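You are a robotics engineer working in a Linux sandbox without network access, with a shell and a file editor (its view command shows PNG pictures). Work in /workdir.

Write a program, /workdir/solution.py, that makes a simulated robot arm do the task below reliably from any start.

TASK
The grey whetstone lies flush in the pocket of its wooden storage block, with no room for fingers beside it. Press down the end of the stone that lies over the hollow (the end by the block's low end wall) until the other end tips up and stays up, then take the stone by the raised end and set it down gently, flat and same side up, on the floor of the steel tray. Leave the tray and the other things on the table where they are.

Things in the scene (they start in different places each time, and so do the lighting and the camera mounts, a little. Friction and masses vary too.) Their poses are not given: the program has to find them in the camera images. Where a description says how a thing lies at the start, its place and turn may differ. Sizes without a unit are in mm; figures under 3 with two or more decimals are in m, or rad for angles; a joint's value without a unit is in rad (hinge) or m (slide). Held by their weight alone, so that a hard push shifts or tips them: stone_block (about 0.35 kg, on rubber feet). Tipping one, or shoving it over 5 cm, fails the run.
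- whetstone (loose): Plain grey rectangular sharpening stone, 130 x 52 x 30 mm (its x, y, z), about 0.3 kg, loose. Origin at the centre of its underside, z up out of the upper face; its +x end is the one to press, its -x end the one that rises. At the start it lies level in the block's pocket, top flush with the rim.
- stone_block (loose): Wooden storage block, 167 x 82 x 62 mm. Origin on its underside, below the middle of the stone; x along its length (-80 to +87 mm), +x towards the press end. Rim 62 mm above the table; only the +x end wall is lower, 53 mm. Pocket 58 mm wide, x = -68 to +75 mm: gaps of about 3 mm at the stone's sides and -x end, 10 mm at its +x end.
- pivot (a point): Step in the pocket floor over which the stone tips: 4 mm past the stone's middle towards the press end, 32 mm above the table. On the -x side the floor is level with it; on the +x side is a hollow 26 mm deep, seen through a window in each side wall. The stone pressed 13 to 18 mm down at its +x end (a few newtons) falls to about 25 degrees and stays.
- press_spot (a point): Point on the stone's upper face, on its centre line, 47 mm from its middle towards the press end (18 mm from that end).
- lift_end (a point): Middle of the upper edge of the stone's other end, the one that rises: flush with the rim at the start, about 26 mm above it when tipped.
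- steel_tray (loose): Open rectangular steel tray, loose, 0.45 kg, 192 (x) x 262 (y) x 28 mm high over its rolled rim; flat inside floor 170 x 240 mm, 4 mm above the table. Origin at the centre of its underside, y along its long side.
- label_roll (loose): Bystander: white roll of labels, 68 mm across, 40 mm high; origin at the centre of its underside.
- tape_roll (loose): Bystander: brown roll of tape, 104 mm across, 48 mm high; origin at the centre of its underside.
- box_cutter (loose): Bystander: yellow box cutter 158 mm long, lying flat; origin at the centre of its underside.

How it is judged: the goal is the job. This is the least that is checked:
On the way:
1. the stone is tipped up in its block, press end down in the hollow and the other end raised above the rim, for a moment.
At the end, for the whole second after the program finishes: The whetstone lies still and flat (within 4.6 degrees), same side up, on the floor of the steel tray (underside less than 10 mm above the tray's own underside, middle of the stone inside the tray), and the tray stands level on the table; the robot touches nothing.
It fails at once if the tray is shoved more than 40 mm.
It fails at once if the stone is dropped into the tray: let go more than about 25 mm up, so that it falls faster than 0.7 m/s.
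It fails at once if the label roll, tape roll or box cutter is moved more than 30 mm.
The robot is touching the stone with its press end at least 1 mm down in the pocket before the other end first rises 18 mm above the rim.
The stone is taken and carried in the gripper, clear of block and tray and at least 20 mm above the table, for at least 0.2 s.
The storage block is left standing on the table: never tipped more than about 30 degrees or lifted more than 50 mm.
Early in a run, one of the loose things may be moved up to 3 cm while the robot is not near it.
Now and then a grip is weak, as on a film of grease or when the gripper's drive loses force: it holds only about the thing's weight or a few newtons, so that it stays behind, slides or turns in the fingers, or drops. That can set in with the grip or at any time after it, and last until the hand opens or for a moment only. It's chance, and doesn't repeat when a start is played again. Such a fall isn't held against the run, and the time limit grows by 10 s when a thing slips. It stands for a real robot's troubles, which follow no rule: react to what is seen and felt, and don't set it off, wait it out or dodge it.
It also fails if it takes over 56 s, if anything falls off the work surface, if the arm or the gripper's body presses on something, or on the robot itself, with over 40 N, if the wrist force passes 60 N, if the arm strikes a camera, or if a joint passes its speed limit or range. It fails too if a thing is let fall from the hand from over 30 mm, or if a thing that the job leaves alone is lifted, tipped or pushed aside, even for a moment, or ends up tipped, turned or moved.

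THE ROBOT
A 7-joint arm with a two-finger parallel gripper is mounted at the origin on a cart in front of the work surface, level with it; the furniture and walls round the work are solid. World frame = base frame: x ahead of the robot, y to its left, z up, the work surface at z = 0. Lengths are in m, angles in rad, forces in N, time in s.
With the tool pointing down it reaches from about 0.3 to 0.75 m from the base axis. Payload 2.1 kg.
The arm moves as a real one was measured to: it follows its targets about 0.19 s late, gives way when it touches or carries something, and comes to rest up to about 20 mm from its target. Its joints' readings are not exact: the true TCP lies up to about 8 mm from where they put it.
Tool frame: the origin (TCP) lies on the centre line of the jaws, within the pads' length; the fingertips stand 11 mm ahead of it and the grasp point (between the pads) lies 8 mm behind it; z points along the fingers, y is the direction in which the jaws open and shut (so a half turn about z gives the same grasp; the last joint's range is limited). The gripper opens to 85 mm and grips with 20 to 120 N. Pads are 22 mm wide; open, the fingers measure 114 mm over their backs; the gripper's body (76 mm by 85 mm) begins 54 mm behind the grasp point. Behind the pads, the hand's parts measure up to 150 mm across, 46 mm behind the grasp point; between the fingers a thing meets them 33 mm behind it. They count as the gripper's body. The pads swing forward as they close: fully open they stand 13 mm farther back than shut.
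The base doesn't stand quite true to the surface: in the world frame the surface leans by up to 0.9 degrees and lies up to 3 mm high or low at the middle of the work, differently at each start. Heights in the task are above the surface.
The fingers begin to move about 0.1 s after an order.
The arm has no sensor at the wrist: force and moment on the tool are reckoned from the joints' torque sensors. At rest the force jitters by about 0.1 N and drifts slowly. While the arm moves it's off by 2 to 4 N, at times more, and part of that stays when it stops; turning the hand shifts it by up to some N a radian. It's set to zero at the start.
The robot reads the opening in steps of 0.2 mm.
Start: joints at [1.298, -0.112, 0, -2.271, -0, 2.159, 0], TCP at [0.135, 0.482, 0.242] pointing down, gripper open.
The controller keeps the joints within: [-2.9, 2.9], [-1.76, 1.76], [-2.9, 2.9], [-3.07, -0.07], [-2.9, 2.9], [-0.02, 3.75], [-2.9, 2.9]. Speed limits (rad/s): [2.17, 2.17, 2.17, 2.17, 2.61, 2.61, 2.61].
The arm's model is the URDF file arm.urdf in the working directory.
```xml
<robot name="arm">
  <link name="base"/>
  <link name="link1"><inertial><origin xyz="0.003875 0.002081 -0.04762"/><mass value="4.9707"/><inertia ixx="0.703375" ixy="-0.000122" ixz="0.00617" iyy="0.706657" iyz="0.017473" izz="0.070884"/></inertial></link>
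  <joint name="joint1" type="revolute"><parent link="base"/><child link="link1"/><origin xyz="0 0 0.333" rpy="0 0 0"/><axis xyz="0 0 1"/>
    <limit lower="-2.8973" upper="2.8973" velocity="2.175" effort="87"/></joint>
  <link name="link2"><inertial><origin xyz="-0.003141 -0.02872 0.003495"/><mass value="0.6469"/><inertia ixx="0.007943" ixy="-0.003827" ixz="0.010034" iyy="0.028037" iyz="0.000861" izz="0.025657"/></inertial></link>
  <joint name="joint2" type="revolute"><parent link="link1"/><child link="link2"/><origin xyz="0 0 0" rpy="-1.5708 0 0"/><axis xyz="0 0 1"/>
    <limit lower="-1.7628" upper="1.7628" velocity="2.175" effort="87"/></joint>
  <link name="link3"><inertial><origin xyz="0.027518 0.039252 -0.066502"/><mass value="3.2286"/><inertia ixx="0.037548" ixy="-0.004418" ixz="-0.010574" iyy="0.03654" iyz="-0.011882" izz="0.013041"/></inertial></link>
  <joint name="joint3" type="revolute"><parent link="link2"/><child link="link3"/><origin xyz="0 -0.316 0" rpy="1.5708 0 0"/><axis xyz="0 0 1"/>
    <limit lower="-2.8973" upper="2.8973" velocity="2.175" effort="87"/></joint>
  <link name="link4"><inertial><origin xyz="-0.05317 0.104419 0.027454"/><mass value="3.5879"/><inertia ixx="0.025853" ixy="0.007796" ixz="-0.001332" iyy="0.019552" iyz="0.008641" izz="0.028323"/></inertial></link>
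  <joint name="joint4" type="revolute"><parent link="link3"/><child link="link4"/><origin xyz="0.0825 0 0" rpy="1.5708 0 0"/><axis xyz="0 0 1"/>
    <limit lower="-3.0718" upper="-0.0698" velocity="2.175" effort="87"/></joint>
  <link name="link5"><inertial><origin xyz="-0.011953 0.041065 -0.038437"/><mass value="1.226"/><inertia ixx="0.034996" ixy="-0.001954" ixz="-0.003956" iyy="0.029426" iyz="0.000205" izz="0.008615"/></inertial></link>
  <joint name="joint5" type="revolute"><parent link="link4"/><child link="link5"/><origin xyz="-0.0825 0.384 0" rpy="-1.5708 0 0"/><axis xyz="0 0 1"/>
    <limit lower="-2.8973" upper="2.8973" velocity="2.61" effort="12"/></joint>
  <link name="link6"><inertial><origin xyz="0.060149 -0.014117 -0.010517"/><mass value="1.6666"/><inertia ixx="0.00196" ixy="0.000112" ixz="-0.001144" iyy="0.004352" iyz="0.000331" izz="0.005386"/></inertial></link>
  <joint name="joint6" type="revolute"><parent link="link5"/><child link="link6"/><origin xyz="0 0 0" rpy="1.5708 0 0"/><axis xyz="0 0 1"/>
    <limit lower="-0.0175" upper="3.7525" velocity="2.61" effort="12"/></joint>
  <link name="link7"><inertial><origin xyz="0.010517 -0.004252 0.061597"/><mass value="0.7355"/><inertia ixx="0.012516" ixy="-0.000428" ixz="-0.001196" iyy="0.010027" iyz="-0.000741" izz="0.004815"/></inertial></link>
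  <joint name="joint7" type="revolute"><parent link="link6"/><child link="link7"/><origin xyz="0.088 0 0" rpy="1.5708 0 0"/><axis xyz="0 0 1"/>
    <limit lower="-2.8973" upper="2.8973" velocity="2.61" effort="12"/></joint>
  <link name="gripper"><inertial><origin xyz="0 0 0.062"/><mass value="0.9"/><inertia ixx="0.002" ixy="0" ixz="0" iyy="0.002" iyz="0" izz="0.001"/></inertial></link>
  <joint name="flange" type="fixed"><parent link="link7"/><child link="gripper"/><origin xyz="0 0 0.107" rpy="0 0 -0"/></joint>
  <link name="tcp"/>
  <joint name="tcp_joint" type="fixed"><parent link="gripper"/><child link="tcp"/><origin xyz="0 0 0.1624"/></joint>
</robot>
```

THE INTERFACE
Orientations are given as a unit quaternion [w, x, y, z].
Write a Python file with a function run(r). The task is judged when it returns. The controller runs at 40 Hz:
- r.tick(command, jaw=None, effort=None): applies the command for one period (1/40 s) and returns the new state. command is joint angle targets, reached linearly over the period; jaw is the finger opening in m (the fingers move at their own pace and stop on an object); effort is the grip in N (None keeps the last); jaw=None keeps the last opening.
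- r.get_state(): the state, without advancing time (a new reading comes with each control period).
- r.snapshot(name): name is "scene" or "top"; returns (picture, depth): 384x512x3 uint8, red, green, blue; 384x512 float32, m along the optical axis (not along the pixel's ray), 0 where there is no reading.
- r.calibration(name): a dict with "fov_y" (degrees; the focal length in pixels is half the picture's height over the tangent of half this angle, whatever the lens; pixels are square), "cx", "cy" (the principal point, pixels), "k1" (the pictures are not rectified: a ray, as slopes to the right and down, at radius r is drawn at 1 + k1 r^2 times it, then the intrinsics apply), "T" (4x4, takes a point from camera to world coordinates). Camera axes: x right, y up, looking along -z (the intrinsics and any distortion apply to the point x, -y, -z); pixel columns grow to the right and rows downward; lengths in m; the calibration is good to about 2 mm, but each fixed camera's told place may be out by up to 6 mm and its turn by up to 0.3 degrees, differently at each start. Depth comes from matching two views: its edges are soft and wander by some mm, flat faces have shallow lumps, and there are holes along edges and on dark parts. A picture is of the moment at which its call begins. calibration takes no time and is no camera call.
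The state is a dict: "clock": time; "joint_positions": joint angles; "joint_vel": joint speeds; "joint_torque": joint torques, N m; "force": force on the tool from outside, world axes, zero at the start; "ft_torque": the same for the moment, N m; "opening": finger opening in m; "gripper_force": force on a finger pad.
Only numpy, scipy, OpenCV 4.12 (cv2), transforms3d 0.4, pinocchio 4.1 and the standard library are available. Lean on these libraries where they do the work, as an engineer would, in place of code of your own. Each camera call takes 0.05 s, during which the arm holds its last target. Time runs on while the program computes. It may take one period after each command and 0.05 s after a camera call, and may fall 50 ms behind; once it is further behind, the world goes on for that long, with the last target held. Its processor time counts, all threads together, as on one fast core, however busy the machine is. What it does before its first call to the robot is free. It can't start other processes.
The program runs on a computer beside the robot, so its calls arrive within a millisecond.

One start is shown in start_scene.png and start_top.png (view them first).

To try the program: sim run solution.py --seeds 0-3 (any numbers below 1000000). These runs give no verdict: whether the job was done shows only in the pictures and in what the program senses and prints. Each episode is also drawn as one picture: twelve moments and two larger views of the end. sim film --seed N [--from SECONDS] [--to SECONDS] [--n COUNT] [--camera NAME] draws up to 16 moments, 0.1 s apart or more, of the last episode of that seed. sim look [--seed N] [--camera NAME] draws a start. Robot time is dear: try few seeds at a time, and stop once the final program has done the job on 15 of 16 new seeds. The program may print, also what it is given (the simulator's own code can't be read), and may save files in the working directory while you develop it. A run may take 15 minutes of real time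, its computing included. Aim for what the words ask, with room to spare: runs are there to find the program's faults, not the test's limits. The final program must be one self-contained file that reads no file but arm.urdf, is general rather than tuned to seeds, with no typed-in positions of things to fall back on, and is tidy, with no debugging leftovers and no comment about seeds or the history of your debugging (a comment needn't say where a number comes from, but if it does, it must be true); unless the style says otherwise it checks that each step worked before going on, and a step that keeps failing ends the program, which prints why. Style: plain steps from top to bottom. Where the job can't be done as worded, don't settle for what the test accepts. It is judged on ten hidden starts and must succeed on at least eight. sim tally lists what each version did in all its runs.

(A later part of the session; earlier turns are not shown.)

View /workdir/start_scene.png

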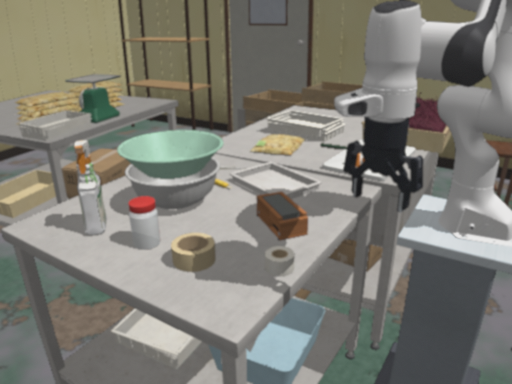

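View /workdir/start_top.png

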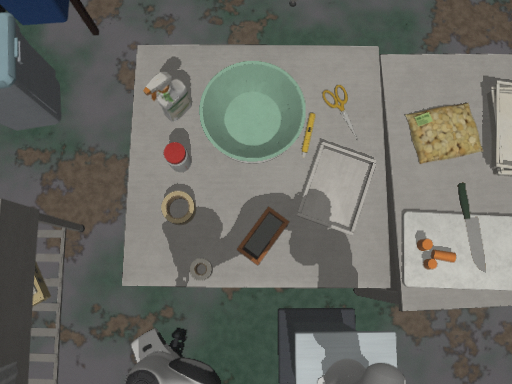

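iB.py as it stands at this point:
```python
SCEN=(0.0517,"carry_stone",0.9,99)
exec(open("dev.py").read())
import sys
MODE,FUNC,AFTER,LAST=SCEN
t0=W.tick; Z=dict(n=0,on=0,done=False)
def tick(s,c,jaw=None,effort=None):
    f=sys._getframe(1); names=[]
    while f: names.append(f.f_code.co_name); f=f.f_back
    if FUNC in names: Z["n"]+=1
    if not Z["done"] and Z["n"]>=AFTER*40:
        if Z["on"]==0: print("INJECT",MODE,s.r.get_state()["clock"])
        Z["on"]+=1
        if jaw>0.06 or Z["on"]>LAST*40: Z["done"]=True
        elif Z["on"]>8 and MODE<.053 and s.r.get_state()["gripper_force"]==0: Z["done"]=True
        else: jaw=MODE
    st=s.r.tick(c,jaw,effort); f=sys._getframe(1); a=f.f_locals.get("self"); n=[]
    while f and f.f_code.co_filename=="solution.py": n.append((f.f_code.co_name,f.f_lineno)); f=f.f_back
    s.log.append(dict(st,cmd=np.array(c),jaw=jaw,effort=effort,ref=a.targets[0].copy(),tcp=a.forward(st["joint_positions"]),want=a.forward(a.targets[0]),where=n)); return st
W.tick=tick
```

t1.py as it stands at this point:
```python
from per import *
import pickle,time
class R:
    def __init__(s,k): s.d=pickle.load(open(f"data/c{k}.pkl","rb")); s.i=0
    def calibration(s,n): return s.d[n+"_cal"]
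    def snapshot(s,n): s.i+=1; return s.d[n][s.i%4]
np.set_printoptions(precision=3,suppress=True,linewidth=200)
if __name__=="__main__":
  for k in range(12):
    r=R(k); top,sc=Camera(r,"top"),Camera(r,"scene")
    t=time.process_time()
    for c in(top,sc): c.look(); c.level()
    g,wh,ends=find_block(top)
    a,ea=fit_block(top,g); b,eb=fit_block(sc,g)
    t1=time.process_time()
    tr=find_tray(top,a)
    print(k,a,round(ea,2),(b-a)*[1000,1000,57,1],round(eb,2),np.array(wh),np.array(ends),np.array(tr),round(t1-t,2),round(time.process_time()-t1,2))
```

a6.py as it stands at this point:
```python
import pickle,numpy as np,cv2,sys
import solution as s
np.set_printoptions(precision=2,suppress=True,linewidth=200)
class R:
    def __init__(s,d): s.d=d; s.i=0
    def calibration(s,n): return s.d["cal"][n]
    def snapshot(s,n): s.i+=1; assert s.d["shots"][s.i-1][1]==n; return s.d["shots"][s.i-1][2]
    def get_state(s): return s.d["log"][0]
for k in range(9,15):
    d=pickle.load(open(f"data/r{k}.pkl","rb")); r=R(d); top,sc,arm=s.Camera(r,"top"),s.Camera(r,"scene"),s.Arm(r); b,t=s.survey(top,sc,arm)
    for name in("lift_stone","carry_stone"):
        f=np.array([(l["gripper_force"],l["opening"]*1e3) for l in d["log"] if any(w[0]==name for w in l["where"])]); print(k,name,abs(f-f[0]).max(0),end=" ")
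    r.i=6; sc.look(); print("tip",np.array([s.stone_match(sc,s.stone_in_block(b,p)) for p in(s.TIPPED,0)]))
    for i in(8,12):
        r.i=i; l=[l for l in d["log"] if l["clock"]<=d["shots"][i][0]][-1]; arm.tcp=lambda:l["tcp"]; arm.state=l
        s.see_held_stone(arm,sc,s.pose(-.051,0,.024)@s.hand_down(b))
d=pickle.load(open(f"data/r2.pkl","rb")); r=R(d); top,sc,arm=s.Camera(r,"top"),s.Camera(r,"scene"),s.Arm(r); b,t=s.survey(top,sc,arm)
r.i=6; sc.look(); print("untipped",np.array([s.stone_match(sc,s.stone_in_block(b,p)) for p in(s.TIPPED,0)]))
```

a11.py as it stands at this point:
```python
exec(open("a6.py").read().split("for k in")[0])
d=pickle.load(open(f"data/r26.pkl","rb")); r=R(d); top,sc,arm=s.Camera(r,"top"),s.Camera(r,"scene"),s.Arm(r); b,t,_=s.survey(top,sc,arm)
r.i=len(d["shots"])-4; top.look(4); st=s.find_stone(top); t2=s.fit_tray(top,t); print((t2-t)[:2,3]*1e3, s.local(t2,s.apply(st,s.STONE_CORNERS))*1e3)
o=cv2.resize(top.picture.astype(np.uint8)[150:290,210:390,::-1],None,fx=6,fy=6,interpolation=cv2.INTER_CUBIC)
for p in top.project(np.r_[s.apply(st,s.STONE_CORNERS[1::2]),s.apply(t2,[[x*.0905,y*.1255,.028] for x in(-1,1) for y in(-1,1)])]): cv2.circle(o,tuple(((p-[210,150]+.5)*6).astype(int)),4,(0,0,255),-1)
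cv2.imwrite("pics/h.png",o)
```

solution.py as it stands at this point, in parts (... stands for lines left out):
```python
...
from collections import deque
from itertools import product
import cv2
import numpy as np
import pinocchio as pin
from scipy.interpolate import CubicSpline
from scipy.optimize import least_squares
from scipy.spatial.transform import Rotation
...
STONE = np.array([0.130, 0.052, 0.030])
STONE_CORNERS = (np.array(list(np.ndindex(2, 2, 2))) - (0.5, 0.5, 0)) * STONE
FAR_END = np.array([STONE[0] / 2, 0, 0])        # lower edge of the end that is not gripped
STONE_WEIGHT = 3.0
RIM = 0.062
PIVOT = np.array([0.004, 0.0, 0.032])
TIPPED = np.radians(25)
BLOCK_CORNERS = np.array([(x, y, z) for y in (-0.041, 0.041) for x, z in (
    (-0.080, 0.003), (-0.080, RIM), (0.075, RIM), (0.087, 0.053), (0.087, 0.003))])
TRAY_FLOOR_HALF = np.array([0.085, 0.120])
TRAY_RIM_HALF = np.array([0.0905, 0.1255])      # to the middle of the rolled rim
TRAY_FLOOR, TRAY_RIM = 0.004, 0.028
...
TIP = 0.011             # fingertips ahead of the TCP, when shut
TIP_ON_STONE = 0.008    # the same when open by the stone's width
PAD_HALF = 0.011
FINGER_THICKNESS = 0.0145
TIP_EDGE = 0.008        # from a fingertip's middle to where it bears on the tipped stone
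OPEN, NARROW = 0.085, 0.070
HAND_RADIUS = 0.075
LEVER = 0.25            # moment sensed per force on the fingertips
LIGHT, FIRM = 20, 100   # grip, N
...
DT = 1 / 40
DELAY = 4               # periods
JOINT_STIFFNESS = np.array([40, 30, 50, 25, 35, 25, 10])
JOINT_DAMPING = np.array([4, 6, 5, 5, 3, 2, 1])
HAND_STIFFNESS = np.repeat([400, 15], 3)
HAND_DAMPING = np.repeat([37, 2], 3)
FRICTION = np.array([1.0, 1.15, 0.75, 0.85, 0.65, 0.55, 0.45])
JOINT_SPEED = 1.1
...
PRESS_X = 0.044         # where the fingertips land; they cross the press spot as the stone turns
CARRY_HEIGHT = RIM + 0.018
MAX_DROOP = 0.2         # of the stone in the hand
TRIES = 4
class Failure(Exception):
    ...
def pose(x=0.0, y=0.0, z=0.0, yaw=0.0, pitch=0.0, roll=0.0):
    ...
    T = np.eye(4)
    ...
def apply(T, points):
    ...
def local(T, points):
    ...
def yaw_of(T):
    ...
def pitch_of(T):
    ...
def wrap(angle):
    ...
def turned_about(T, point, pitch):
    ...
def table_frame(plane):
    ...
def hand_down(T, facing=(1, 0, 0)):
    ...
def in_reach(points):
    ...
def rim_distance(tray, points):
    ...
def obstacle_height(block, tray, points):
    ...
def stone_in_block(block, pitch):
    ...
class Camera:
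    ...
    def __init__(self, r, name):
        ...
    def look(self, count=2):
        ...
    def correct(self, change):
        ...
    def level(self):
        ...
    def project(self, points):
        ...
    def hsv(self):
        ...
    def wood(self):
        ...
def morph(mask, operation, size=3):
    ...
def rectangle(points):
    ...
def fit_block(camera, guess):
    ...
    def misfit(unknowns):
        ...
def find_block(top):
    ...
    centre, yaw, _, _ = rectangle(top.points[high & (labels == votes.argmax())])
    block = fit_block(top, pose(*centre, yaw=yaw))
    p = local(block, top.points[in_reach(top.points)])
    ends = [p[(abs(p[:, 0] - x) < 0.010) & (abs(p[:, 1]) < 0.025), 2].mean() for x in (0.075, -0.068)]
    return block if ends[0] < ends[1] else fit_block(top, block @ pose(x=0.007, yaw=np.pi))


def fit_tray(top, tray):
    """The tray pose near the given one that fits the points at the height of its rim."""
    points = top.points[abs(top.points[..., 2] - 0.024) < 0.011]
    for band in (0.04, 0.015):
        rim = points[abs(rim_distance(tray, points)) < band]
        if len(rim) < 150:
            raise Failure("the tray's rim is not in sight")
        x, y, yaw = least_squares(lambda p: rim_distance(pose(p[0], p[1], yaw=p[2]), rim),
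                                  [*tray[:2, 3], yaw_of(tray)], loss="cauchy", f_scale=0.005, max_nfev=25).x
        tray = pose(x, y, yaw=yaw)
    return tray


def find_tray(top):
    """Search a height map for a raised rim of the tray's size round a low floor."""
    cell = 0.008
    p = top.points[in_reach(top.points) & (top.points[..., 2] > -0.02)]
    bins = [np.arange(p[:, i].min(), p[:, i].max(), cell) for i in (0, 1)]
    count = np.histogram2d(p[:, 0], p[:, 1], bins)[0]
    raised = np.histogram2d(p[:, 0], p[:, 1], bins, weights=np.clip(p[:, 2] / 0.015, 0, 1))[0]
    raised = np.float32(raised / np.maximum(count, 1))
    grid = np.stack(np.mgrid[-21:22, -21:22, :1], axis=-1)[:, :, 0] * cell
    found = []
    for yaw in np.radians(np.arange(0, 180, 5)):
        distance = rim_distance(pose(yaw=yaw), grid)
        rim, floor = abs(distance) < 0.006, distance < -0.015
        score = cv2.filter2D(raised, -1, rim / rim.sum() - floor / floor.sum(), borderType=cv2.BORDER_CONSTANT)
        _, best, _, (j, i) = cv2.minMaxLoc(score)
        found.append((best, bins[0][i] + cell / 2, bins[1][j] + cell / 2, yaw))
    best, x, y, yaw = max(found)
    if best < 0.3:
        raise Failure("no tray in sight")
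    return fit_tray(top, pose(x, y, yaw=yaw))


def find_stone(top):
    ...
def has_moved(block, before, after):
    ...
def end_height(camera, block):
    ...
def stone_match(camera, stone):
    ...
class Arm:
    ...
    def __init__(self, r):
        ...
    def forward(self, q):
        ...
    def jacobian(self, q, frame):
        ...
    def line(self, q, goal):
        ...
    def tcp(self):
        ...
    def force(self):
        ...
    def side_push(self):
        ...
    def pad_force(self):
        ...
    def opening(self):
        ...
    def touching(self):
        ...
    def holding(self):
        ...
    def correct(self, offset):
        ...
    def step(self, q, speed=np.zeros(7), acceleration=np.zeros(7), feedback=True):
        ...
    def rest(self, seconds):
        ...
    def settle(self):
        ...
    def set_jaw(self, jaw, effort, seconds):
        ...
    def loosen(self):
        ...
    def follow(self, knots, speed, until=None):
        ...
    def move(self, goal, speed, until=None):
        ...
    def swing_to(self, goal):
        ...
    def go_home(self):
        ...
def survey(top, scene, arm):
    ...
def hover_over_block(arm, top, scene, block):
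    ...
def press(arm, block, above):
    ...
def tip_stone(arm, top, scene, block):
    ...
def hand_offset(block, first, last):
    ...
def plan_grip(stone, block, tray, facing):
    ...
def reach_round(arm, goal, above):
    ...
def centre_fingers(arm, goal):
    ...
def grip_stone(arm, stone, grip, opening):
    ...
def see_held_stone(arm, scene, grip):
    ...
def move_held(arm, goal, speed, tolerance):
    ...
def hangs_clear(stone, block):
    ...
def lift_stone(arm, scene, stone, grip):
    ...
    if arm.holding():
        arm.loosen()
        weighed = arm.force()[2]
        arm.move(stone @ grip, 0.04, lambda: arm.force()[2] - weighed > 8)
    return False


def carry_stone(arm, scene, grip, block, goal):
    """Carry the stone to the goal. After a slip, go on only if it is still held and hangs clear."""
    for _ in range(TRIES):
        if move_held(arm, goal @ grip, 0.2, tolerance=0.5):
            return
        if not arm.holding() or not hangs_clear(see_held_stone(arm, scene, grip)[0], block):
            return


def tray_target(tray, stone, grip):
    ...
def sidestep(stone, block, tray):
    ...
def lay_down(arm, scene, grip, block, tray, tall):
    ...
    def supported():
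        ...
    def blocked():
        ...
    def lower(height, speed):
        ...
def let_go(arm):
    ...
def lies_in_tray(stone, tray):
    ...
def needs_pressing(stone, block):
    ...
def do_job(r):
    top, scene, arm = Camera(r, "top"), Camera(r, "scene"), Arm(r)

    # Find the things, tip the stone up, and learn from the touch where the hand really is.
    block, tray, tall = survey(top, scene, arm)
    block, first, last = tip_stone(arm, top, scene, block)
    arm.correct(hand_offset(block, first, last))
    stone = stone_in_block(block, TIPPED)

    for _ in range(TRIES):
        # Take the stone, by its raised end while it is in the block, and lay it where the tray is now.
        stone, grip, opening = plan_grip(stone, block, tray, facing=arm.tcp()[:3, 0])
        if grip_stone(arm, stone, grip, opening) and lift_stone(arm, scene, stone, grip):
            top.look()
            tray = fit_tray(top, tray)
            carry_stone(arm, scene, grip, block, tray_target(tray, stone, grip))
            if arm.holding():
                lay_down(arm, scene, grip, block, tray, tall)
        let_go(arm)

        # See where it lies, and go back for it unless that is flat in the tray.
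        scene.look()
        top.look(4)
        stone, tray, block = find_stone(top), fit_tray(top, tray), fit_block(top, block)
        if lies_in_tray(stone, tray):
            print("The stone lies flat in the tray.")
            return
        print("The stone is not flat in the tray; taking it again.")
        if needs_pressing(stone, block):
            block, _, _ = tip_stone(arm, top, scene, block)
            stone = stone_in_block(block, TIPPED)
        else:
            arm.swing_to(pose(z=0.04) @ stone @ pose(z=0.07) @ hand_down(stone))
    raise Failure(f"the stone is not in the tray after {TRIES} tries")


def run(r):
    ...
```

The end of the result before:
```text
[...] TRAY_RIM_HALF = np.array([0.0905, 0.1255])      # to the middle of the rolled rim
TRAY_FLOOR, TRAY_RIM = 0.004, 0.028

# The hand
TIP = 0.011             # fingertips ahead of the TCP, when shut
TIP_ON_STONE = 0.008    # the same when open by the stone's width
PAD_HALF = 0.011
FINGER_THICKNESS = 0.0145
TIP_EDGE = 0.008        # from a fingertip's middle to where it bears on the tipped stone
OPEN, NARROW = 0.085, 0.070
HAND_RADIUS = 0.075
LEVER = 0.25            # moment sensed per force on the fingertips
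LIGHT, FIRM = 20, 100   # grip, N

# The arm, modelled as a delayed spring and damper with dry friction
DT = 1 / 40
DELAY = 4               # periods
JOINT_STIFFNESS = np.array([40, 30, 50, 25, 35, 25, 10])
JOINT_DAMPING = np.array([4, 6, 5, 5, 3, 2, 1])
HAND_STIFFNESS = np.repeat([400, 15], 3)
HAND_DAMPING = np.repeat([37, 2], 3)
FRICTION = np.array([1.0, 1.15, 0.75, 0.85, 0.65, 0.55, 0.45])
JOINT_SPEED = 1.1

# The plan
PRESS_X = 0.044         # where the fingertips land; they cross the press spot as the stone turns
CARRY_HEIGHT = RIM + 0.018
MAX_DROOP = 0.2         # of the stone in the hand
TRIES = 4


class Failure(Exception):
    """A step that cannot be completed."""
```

```bash
cd /workdir; cp sol_try.py solution.py; cat > a13.py <<'E'
exec(open("a6.py").read().split("for k in")[0])
for k in list(range(9,16))+list(range(17,29)):
    d=pickle.load(open(f"data/r{k}.pkl","rb")); sh=d["shots"]
    if sh[0][1]=="top": sh[:4]=sh[2:4]+sh[:2]
    r=R(d); top,sc,arm=s.Camera(r,"top"),s.Camera(r,"scene"),s.Arm(r); b,t,_=s.survey(top,sc,arm)
    off=[s.pose(.032*np.cos(a),.032*np.sin(a),yaw=.12*(-1)**i) for i,a in enumerate(np.arange(8)*np.pi/4)]
    eb=max(np.linalg.norm((s.fit_block(top,b@o)-b)[:2,3]) for o in off)
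    tl=[l["clock"] for l in d["log"] if any(w[0]=="carry_stone" for w in l["where"])][0]
    r.i=max(i for i,x in enumerate(sh) if x[1]=="top" and x[0]<tl)-1; top.look()
    f=[s.fit_tray(top,t@o) for o in off]
    print(k,round(eb*1e3,1),round(max(np.linalg.norm((x-t)[:2,3]) for x in f)*1e3,1),round(max(abs(s.wrap(s.yaw_of(x)-s.yaw_of(t))) for x in f)*57,1))
E
python3 a13.py; sim run iB.py --seeds 18
```

```text
9 0.0 0.9 0.5
10 0.0 1.3 0.0
11 0.0 2.3 0.7
12 0.0 0.1 0.1
13 0.0 65.1 3.8
14 0.0 0.4 0.3
15 0.0 0.8 0.1
17 0.0 0.4 0.0
18 0.0 0.9 0.0
19 0.0 1.8 1.1
20 0.0 0.6 0.6
21 0.0 1.7 0.7
22 0.0 0.7 0.9
23 0.0 1.0 1.2
24 0.0 1.1 0.5
25 0.0 2.5 0.1
26 0.0 1.0 1.4
27 0.0 49.6 0.8
28 0.0 0.7 0.1
seed 18: ran (40.25 s, 0.28 s of it while the program computed)
  peaks (forces smoothed over 0.04 s; joint_speed as a share of its limit): {'wrist_N': 11.01, 'joint_speed': 0.43}
  printed:
    The stone is tipped up.
    INJECT 0.0517 12.8583
    The grip is slipping.
    The stone is not flat in the tray; taking it again.
    The stone lies flat in the tray.
    log 29
seed 18 drawn, picture: /workdir/pics/film_44_18.png
1 run
```

```bash
cd /workdir; cat > ed12.py <<'E'
exec(open("ed1.py").read().split("rep('''")[0])
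rep("p = top.points[in_reach(top.points) & (top.points[..., 2] > -0.02)]","p = top.points[in_reach(top.points) & (top.points[..., 2] > -0.02) & (top.points[..., 2] < 0.045)]")
rep("for band in (0.04, 0.015):","for band in (0.02, 0.012):")
rep("            tray = fit_tray(top, tray)\n","            tray = find_tray(top)\n")
rep("find_stone(top), fit_tray(top, tray), fit_block","find_stone(top), find_tray(top), fit_block")
open("solution.py","w").write(s)
open("sol_try.py","w").write(s.replace("    if best < 0.3:","    print(round(best,2),end=' ')\n    if best < 0.3:"))
E
python3 ed12.py; cat > a13.py <<'E'
exec(open("a6.py").read().split("for k in")[0])
import sol_try as s,time
for k in list(range(9,16))+list(range(17,30)):
    d=pickle.load(open(f"data/r{k}.pkl","rb")); sh=d["shots"]
    if sh[0][1]=="top": sh[:4]=sh[2:4]+sh[:2]
    r=R(d); top,sc,arm=s.Camera(r,"top"),s.Camera(r,"scene"),s.Arm(r); b,t,_=s.survey(top,sc,arm); o=[]
    for i in range(4,len(sh),2):
        if sh[i][1]=="top":
            r.i=i; top.look(); t0=time.process_time(); x=s.find_tray(top); o+=[np.linalg.norm((x-t)[:2,3])*1e3,abs(s.wrap(2*(s.yaw_of(x)-s.yaw_of(t))))*28.6]
    print("|",k,np.array(o).round(1),round(time.process_time()-t0,2))
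E
python3 a13.py
```

```text
0.71 0.46 0.5 0.51 | 9 [303.3  19.7   1.8   0.8   1.    0.5] 0.27
0.61 0.45 0.45 0.44 | 10 [372.1  26.  373.5  26.8 370.7  26.2] 0.28
0.66 0.49 0.43 0.42 | 11 [2.3 0.7 0.7 0.3 0.3 0.2] 0.27
0.7 0.59 0.44 0.44 | 12 [  0.2   0.1 107.5   3.1 105.6   4.5] 0.27
0.52 0.4 0.4 0.38 | 13 [300.7   0.1 302.8   0.2 296.8   1. ] 0.28
0.65 0.39 0.42 0.43 | 14 [428.1  10.9 183.2   0.6 183.4   1.3] 0.27
0.65 0.69 0.67 0.66 0.43 0.44 | 15 [  0.2   0.1   1.3   0.3   0.8   0.1   0.4   0.3 338.8  85.3] 0.28
0.64 0.66 0.67 0.66 0.48 0.48 0.44 | 17 [0.4 0.  0.6 0.3 0.2 0.  0.5 0.1 0.2 0.4 0.3 0.1] 0.26
0.69 0.68 0.7 0.69 0.66 0.49 0.49 0.49 | 18 [0.4 0.  0.9 0.  0.6 0.1 0.3 0.4 0.9 0.1 0.5 0.3 1.  0.2] 0.26
0.66 0.39 | 19 [309.   13.2] 0.28
0.66 0.42 | 20 [335.1   4.4] 0.3
0.64 0.47 0.69 0.69 0.61 0.67 | 21 [1.7 0.6 5.7 1.4 5.8 1.2 5.7 0.9 6.1 1.9] 0.26
0.67 0.45 0.49 0.48 0.44 0.43 0.43 | 22 [333.    4.1   3.4   0.    3.8   0.7 334.3   4.2 333.5   4.1   4.1   0.7] 0.26
0.65 0.49 0.67 0.66 | 23 [0.9 0.9 3.2 1.  3.5 0.9] 0.25
0.66 0.64 0.66 0.68 0.57 0.39 0.43 | 24 [1.1 0.5 0.2 0.5 0.5 0.4 1.4 0.3 0.9 0.2 0.7 0. ] 0.26
0.72 0.37 0.45 0.44 | 25 [257.1   6.1   1.    0.2   0.5   0.5] 0.27
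0.65 0.46 0.65 0.66 | 26 [0.9 1.3 3.2 1.1 3.1 1. ] 0.25
0.69 0.49 0.47 0.47 | 27 [1.4 0.2 1.3 0.1 0.5 0.2] 0.25
0.68 0.58 0.45 0.45 | 28 [0.7 0.1 0.7 0.5 1.  0.3] 0.27
0.65 0.5 0.66 0.67 0.41 0.42 0.45 | 29 [  0.8   0.2   3.    0.9   3.7   0.9 371.6  45.    3.1   0.9   2.7   0.6] 0.27
```

```bash
cd /workdir; cat > ed13.py <<'E'
exec(open("ed1.py").read().split("rep('''")[0])
rep(" & (top.points[..., 2] < 0.045)]","]")
rep("            tray = find_tray(top)\n","            tray = fit_tray(top, tray)\n")
rep("find_stone(top), find_tray(top), fit_block","find_stone(top), fit_tray(top, tray), fit_block")
between("def fit_tray","def find_tray",'''def fit_tray(top, guess):
    """The tray pose, within 4 cm of the guess, that fits the points at the height of its rim."""
    points = top.points[abs(top.points[..., 2] - 0.024) < 0.011]
    points = points[abs(rim_distance(guess, points)) < 0.06]
    shifts = np.linspace(-0.036, 0.036, 10)
    trays = [guess @ pose(x, y, yaw=yaw) for x, y, yaw in product(shifts, shifts, np.linspace(-0.14, 0.14, 5))]
    tray = max(trays, key=lambda T: np.count_nonzero(abs(rim_distance(T, points)) < 0.007))
    rim = points[abs(rim_distance(tray, points)) < 0.015]
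    if len(rim) < 150:
        raise Failure("the tray's rim is not in sight")
    x, y, yaw = least_squares(lambda p: rim_distance(pose(p[0], p[1], yaw=p[2]), rim),
                              [*tray[:2, 3], yaw_of(tray)], loss="cauchy", f_scale=0.005, max_nfev=25).x
    return pose(x, y, yaw=yaw)


''')
open("solution.py","w").write(s)
open("sol_try.py","w").write(s.replace("    best, x, y, yaw = max(found)\n","    best, x, y, yaw = max(found)\n    print(round(best,2),round(max(f[0] for f in found if np.hypot(f[1]-x,f[2]-y)>.05 or f is found[0] and 0) if any(np.hypot(f[1]-x,f[2]-y)>.05 for f in found) else 0,2),end=' ')\n"))
E
python3 ed13.py; cat > a13.py <<'E'
exec(open("a6.py").read().split("for k in")[0])
import sol_try as s,time
off=[s.pose(.031*np.cos(a),.031*np.sin(a),yaw=.1*(-1)**i) for i,a in enumerate(np.arange(8)*np.pi/4)]+[np.eye(4)]
for k in list(range(9,16))+list(range(17,30)):
    d=pickle.load(open(f"data/r{k}.pkl","rb")); sh=d["shots"]
    if sh[0][1]=="top": sh[:4]=sh[2:4]+sh[:2]
    r=R(d); top,sc,arm=s.Camera(r,"top"),s.Camera(r,"scene"),s.Arm(r); b,t,_=s.survey(top,sc,arm); o=[]
    for i in range(4,len(sh),2):
        if sh[i][1]=="top":
            r.i=i; top.look(); t0=time.process_time(); o+=[max(np.linalg.norm((s.fit_tray(top,t@f)-t)[:2,3])*1e3 for f in off)]
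    print("|",k,np.array(o).round(1),round((time.process_time()-t0)/9,2))
E
python3 a13.py
```

```text
0.73 0.45 | 9 [1.  1.7 1. ] 0.07
0.61 0.44 | 10 [1.4 1.5 0.7] 0.07
0.67 0.4 | 11 [2.3 0.9 0.3] 0.07
0.7 0.4 | 12 [0.2 0.7 0.7] 0.06
0.52 0.45 | 13 [68.7 68.8 68.5] 0.08
0.65 0.39 | 14 [1.  1.4 1.8] 0.07
0.64 0.44 | 15 [0.4 1.4 0.8 0.6 1. ] 0.08
0.64 0.43 | 17 [0.4 0.7 0.2 0.6 0.4 0.4] 0.07
0.66 0.4 | 18 [0.3 0.9 0.6 0.5 1.  0.6 1. ] 0.07
0.66 0.39 | 19 [1.9] 0.05
0.67 0.42 | 20 [0.7] 0.05
0.64 0.43 | 21 [1.8 5.7 5.8 5.8 6.1] 0.07
0.67 0.4 | 22 [ 0.7  3.6  3.9 16.2  3.9  4.2] 0.07
0.67 0.42 | 23 [1.1 3.3 3.5] 0.08
0.65 0.38 | 24 [1.2 0.3 0.6 1.7 0.9 0.7] 0.07
0.72 0.37 | 25 [2.6 1.  0.6] 0.09
0.67 0.42 | 26 [1.2 3.2 3.1] 0.07
0.64 0.43 | 27 [1.4 1.3 0.7] 0.07
0.68 0.41 | 28 [0.8 0.7 1. ] 0.08
0.67 0.42 | 29 [0.9 3.  3.7 3.4 3.1 2.7] 0.07
```

```bash
cd /workdir; cat > ed14.py <<'E'
exec(open("ed1.py").read().split("rep('''")[0])
rep("def fit_tray(",'''def ridges(top):
    """Mask of what is thin and about as high as the tray's rim."""
    height = cv2.medianBlur(np.nan_to_num(top.points[..., 2]).clip(0), 3)
    thin = cv2.morphologyEx(height, cv2.MORPH_TOPHAT, np.ones((9, 9))) > 0.009
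    return thin & (abs(top.points[..., 2] - 0.024) < 0.013)


def fit_tray(''')
rep("    points = top.points[abs(top.points[..., 2] - 0.024) < 0.011]\n","    points = top.points[ridges(top)]\n")
between('    """Search a height map',"    grid = np.stack",'''    """Search a map of the ridges for the outline of the tray's rim."""
    cell, seen = 0.008, in_reach(top.points)
    p = top.points[seen]
    bins = [np.arange(p[:, i].min(), p[:, i].max(), cell) for i in (0, 1)]
    count = np.histogram2d(p[:, 0], p[:, 1], bins)[0]
    raised = np.float32(np.histogram2d(p[:, 0], p[:, 1], bins, weights=ridges(top)[seen])[0] / np.maximum(count, 1))
''')
open("solution.py","w").write(s)
open("sol_try.py","w").write(s.replace("    best, x, y, yaw = max(found)\n","    best, x, y, yaw = max(found)\n    print(round(best,2),round(max([f[0] for f in found if np.hypot(f[1]-x,f[2]-y)>.05]+[0]),2),end=' ')\n"))
E
python3 ed14.py; python3 a13.py; cat > a14.py <<'E'
from t1 import R
import sol_try as s, numpy as np
for k in range(12):
    r=R(k); r.get_state=lambda:r.d["state"]
    top,sc,arm=s.Camera(r,"top"),s.Camera(r,"scene"),s.Arm(r); b,t,_=s.survey(top,sc,arm); print(t[:2,3].round(3))
E
python3 a14.py
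```

```text
0.72 0.32 | 9 [0.3 1.4 0.9] 0.07
0.68 0.29 | 10 [1.3 1.5 0.9] 0.07
0.68 0.16 | 11 [2.1 0.8 0.4] 0.07
0.68 0.28 | 12 [0.4 0.4 0.5] 0.06
0.52 0.26 | 13 [1.6 0.6 1. ] 0.06
0.66 0.3 | 14 [0.9 1.3 1.7] 0.06
0.73 0.13 | 15 [0.4 1.3 0.8 0.5 0.9] 0.07
0.67 0.14 | 17 [0.3 0.6 0.1 0.5 0.5 0.4] 0.07
0.67 0.27 | 18 [0.5 0.5 0.6 0.7 1.5 0.7 0.5] 0.07
0.71 0.29 | 19 [1.7] 0.05
0.73 0.29 | 20 [0.8] 0.05
0.63 0.15 | 21 [2.2 5.8 5.7 5.8 5.9] 0.06
0.67 0.27 | 22 [ 0.7  3.3  3.7 15.9  3.8  4.1] 0.07
0.64 0.15 | 23 [1.3 3.1 3.4] 0.07
0.67 0.2 | 24 [1.1 0.2 0.7 1.7 0.9 0.7] 0.06
0.7 0.27 | 25 [2.5 0.9 0.5] 0.07
0.64 0.15 | 26 [0.9 3.3 3.2] 0.06
0.64 0.3 | 27 [1.5 1.4 0.7] 0.06
0.76 0.13 | 28 [0.7 0.8 1.2] 0.07
0.64 0.15 | 29 [0.8 2.9 3.5 3.  3.2 2.5] 0.07
0.63 0.16 [0.464 0.045]
0.76 0.3 [0.571 0.043]
0.68 0.18 [0.496 0.059]
0.74 0.16 [0.547 0.092]
0.75 0.31 [ 0.564 -0.034]
0.66 0.12 [ 0.513 -0.007]
0.59 0.26 [0.518 0.015]
0.68 0.31 [ 0.461 -0.01 ]
0.71 0.3 [0.457 0.014]
0.72 0.14 [ 0.539 -0.01 ]
0.49 0.29 [ 0.441 -0.046]
0.66 0.29 [0.484 0.054]
```

```bash
cd /workdir; grep -n "DBG\|seed" solution.py; awk 'length>120' solution.py; sim run solution.py --seeds 100-107
```

```text
seed 100: ran (25.27 s, 0.32 s of it while the program computed)
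  peaks (forces smoothed over 0.04 s; joint_speed as a share of its limit): {'wrist_N': 6.58, 'joint_speed': 0.43}
  printed:
    The stone is tipped up.
    The stone lies flat in the tray.
seed 101: ran (24.13 s, 0.33 s of it while the program computed)
  peaks (forces smoothed over 0.04 s; joint_speed as a share of its limit): {'wrist_N': 6.21, 'joint_speed': 0.42}
  printed:
    The stone is tipped up.
    The stone lies flat in the tray.
seed 102: ran (23.64 s, 0.27 s of it while the program computed)
  peaks (forces smoothed over 0.04 s; joint_speed as a share of its limit): {'wrist_N': 6.14, 'joint_speed': 0.42}
  printed:
    The stone is tipped up.
    The stone lies flat in the tray.
seed 103: ran (25.34 s, 0.32 s of it while the program computed)
  peaks (forces smoothed over 0.04 s; joint_speed as a share of its limit): {'wrist_N': 6.44, 'joint_speed': 0.43}
  printed:
    The stone is tipped up.
    The stone lies flat in the tray.
seed 104: ran (24.28 s, 0.26 s of it while the program computed)
  peaks (forces smoothed over 0.04 s; joint_speed as a share of its limit): {'wrist_N': 5.18, 'joint_speed': 0.43}
  printed:
    The stone is tipped up.
    The stone lies flat in the tray.
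seed 105: ran (25.74 s, 0.24 s of it while the program computed)
  peaks (forces smoothed over 0.04 s; joint_speed as a share of its limit): {'wrist_N': 6.04, 'joint_speed': 0.44}
  printed:
    The stone is tipped up.
    The stone lies flat in the tray.
seed 106: ran (25.22 s, 0.2 s of it while the program computed)
  peaks (forces smoothed over 0.04 s; joint_speed as a share of its limit): {'wrist_N': 7.46, 'joint_speed': 0.51}
  printed:
    The stone is tipped up.
    The stone lies flat in the tray.
seed 107: ran (24.55 s, 0.8 s of it while the program computed)
  peaks (forces smoothed over 0.04 s; joint_speed as a share of its limit): {'wrist_N': 6.89, 'joint_speed': 0.38}
  printed:
    The stone is tipped up.
    The stone lies flat in the tray.
seed 100 drawn, picture: /workdir/pics/film_52_100.png
seed 101 drawn, picture: /workdir/pics/film_52_101.png
seed 102 drawn, picture: /workdir/pics/film_52_102.png
seed 103 drawn, picture: /workdir/pics/film_52_103.png
seed 104 drawn, picture: /workdir/pics/film_52_104.png
seed 105 drawn, picture: /workdir/pics/film_52_105.png
seed 106 drawn, picture: /workdir/pics/film_52_106.png
seed 107 drawn, picture: /workdir/pics/film_52_107.png
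8 run
```

```bash
cd /workdir; sim run solution.py --seeds 108-115 | grep -v drawn; python3 - <<'E'
import cv2,glob,numpy as np
t=[]
for s in range(100,116):
    im=cv2.imread(glob.glob(f"pics/film_*_{s}.png")[0])
    a=cv2.resize(im[715:1015,140:480],(340,300)); b=cv2.resize(im[60:190,50:230],(160,116)); c=cv2.resize(im[675+120:675+380,700:1060],(160,116))
    o=np.zeros((300,500,3),np.uint8); o[:,:340]=a; o[:116,340:]=b; o[130:246,340:]=c
    cv2.putText(o,str(s),(350,285),0,.8,(0,255,255),2); t.append(o)
cv2.imwrite("pics/h.png",np.vstack([np.hstack(t[i:i+4]) for i in range(0,16,4)]))
E
```

View /workdir/pics/h.png

```text
seed 108: ran (24.31 s, 0.21 s of it while the program computed)
  peaks (forces smoothed over 0.04 s; joint_speed as a share of its limit): {'wrist_N': 6.09, 'joint_speed': 0.46}
  printed:
    The stone is tipped up.
    The stone lies flat in the tray.
seed 109: ran (24.52 s, 0.39 s of it while the program computed)
  peaks (forces smoothed over 0.04 s; joint_speed as a share of its limit): {'wrist_N': 5.47, 'joint_speed': 0.4}
  printed:
    The stone is tipped up.
    The stone lies flat in the tray.
seed 110: ran (24.04 s, 0.37 s of it while the program computed)
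  peaks (forces smoothed over 0.04 s; joint_speed as a share of its limit): {'wrist_N': 5.57, 'joint_speed': 0.38}
  printed:
    The stone is tipped up.
    The stone lies flat in the tray.
seed 111: ran (24.42 s, 0.42 s of it while the program computed)
  peaks (forces smoothed over 0.04 s; joint_speed as a share of its limit): {'wrist_N': 6.11, 'joint_speed': 0.36}
  printed:
    The stone is tipped up.
    The stone lies flat in the tray.
seed 112: ran (23.61 s, 0.26 s of it while the program computed)
  peaks (forces smoothed over 0.04 s; joint_speed as a share of its limit): {'wrist_N': 8.74, 'joint_speed': 0.43}
  printed:
    The stone is tipped up.
    The stone lies flat in the tray.
seed 113: ran (24.2 s, 0.28 s of it while the program computed)
  peaks (forces smoothed over 0.04 s; joint_speed as a share of its limit): {'wrist_N': 6.21, 'joint_speed': 0.44}
  printed:
    The stone is tipped up.
    The stone lies flat in the tray.
seed 114: ran (24.65 s, 0.25 s of it while the program computed)
  peaks (forces smoothed over 0.04 s; joint_speed as a share of its limit): {'wrist_N': 6.67, 'joint_speed': 0.44}
  printed:
    The stone is tipped up.
    The stone lies flat in the tray.
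seed 115: ran (23.13 s, 0.36 s of it while the program computed)
  peaks (forces smoothed over 0.04 s; joint_speed as a share of its limit): {'wrist_N': 6.94, 'joint_speed': 0.41}
  printed:
    The stone is tipped up.
    The stone lies flat in the tray.
8 run
```

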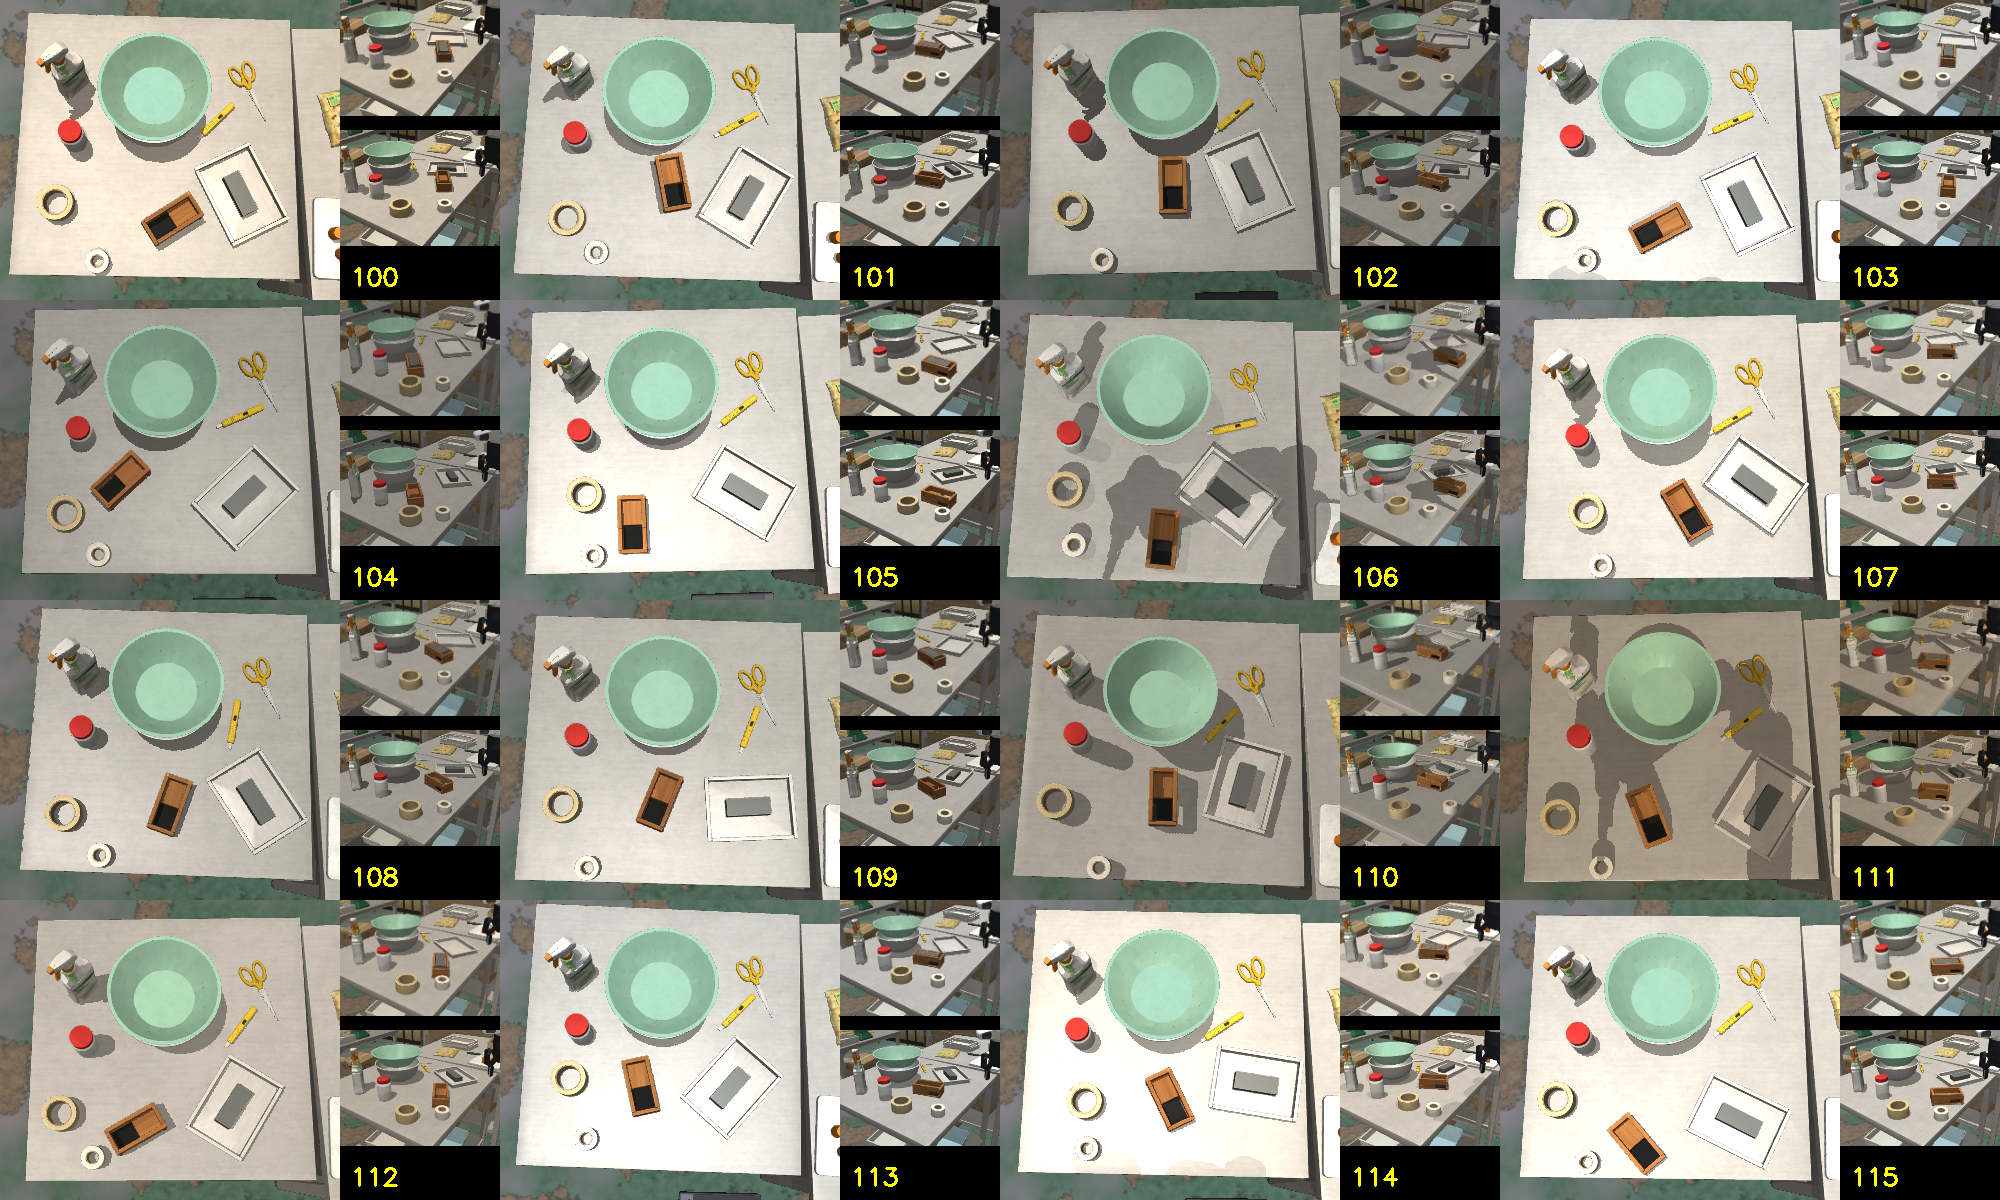

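```bash
cd /workdir; sim tally | tail -8; mkdir -p scratch; for f in *.py; do [ $f != solution.py ] && mv $f scratch/; done; rm -rf __pycache__; ls; grep -n "open(\|urdf" solution.py
```

```text
version 8, iB.py: 1 runs, on seeds 14; peak wrist force 21 N, highest fall 43 mm, largest shift of a thing to be left alone 0 mm
version 9, iD.py: 1 runs, on seeds 16; peak wrist force 28 N, highest fall 7 mm, largest shift of a thing to be left alone 6 mm
version 10, iD.py: 1 runs, on seeds 16; peak wrist force 6 N, highest fall 0 mm, largest shift of a thing to be left alone 0 mm
version 11, iB.py: 6 runs, on seeds 17-18; peak wrist force 11 N, highest fall 0 mm, largest shift of a thing to be left alone 14 mm
version 12, iE.py: 1 runs, on seeds 19; peak wrist force 10 N, highest fall 0 mm, largest shift of a thing to be left alone 0 mm
version 13, iF.py: 1 runs, on seeds 20; peak wrist force 6 N, highest fall 0 mm, largest shift of a thing to be left alone 0 mm
version 14, iG.py: 1 runs, on seeds 21; peak wrist force 6 N, highest fall 0 mm, largest shift of a thing to be left alone 0 mm
version 15, solution.py as it stands: 16 runs, on seeds 100-115; peak wrist force 9 N, highest fall 0 mm, largest shift of a thing to be left alone 0 mm
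arm.urdf
data
pics
scratch
solution.py
start_scene.png
start_top.png
333:        self.model = pin.buildModelFromUrdf("arm.urdf")
```

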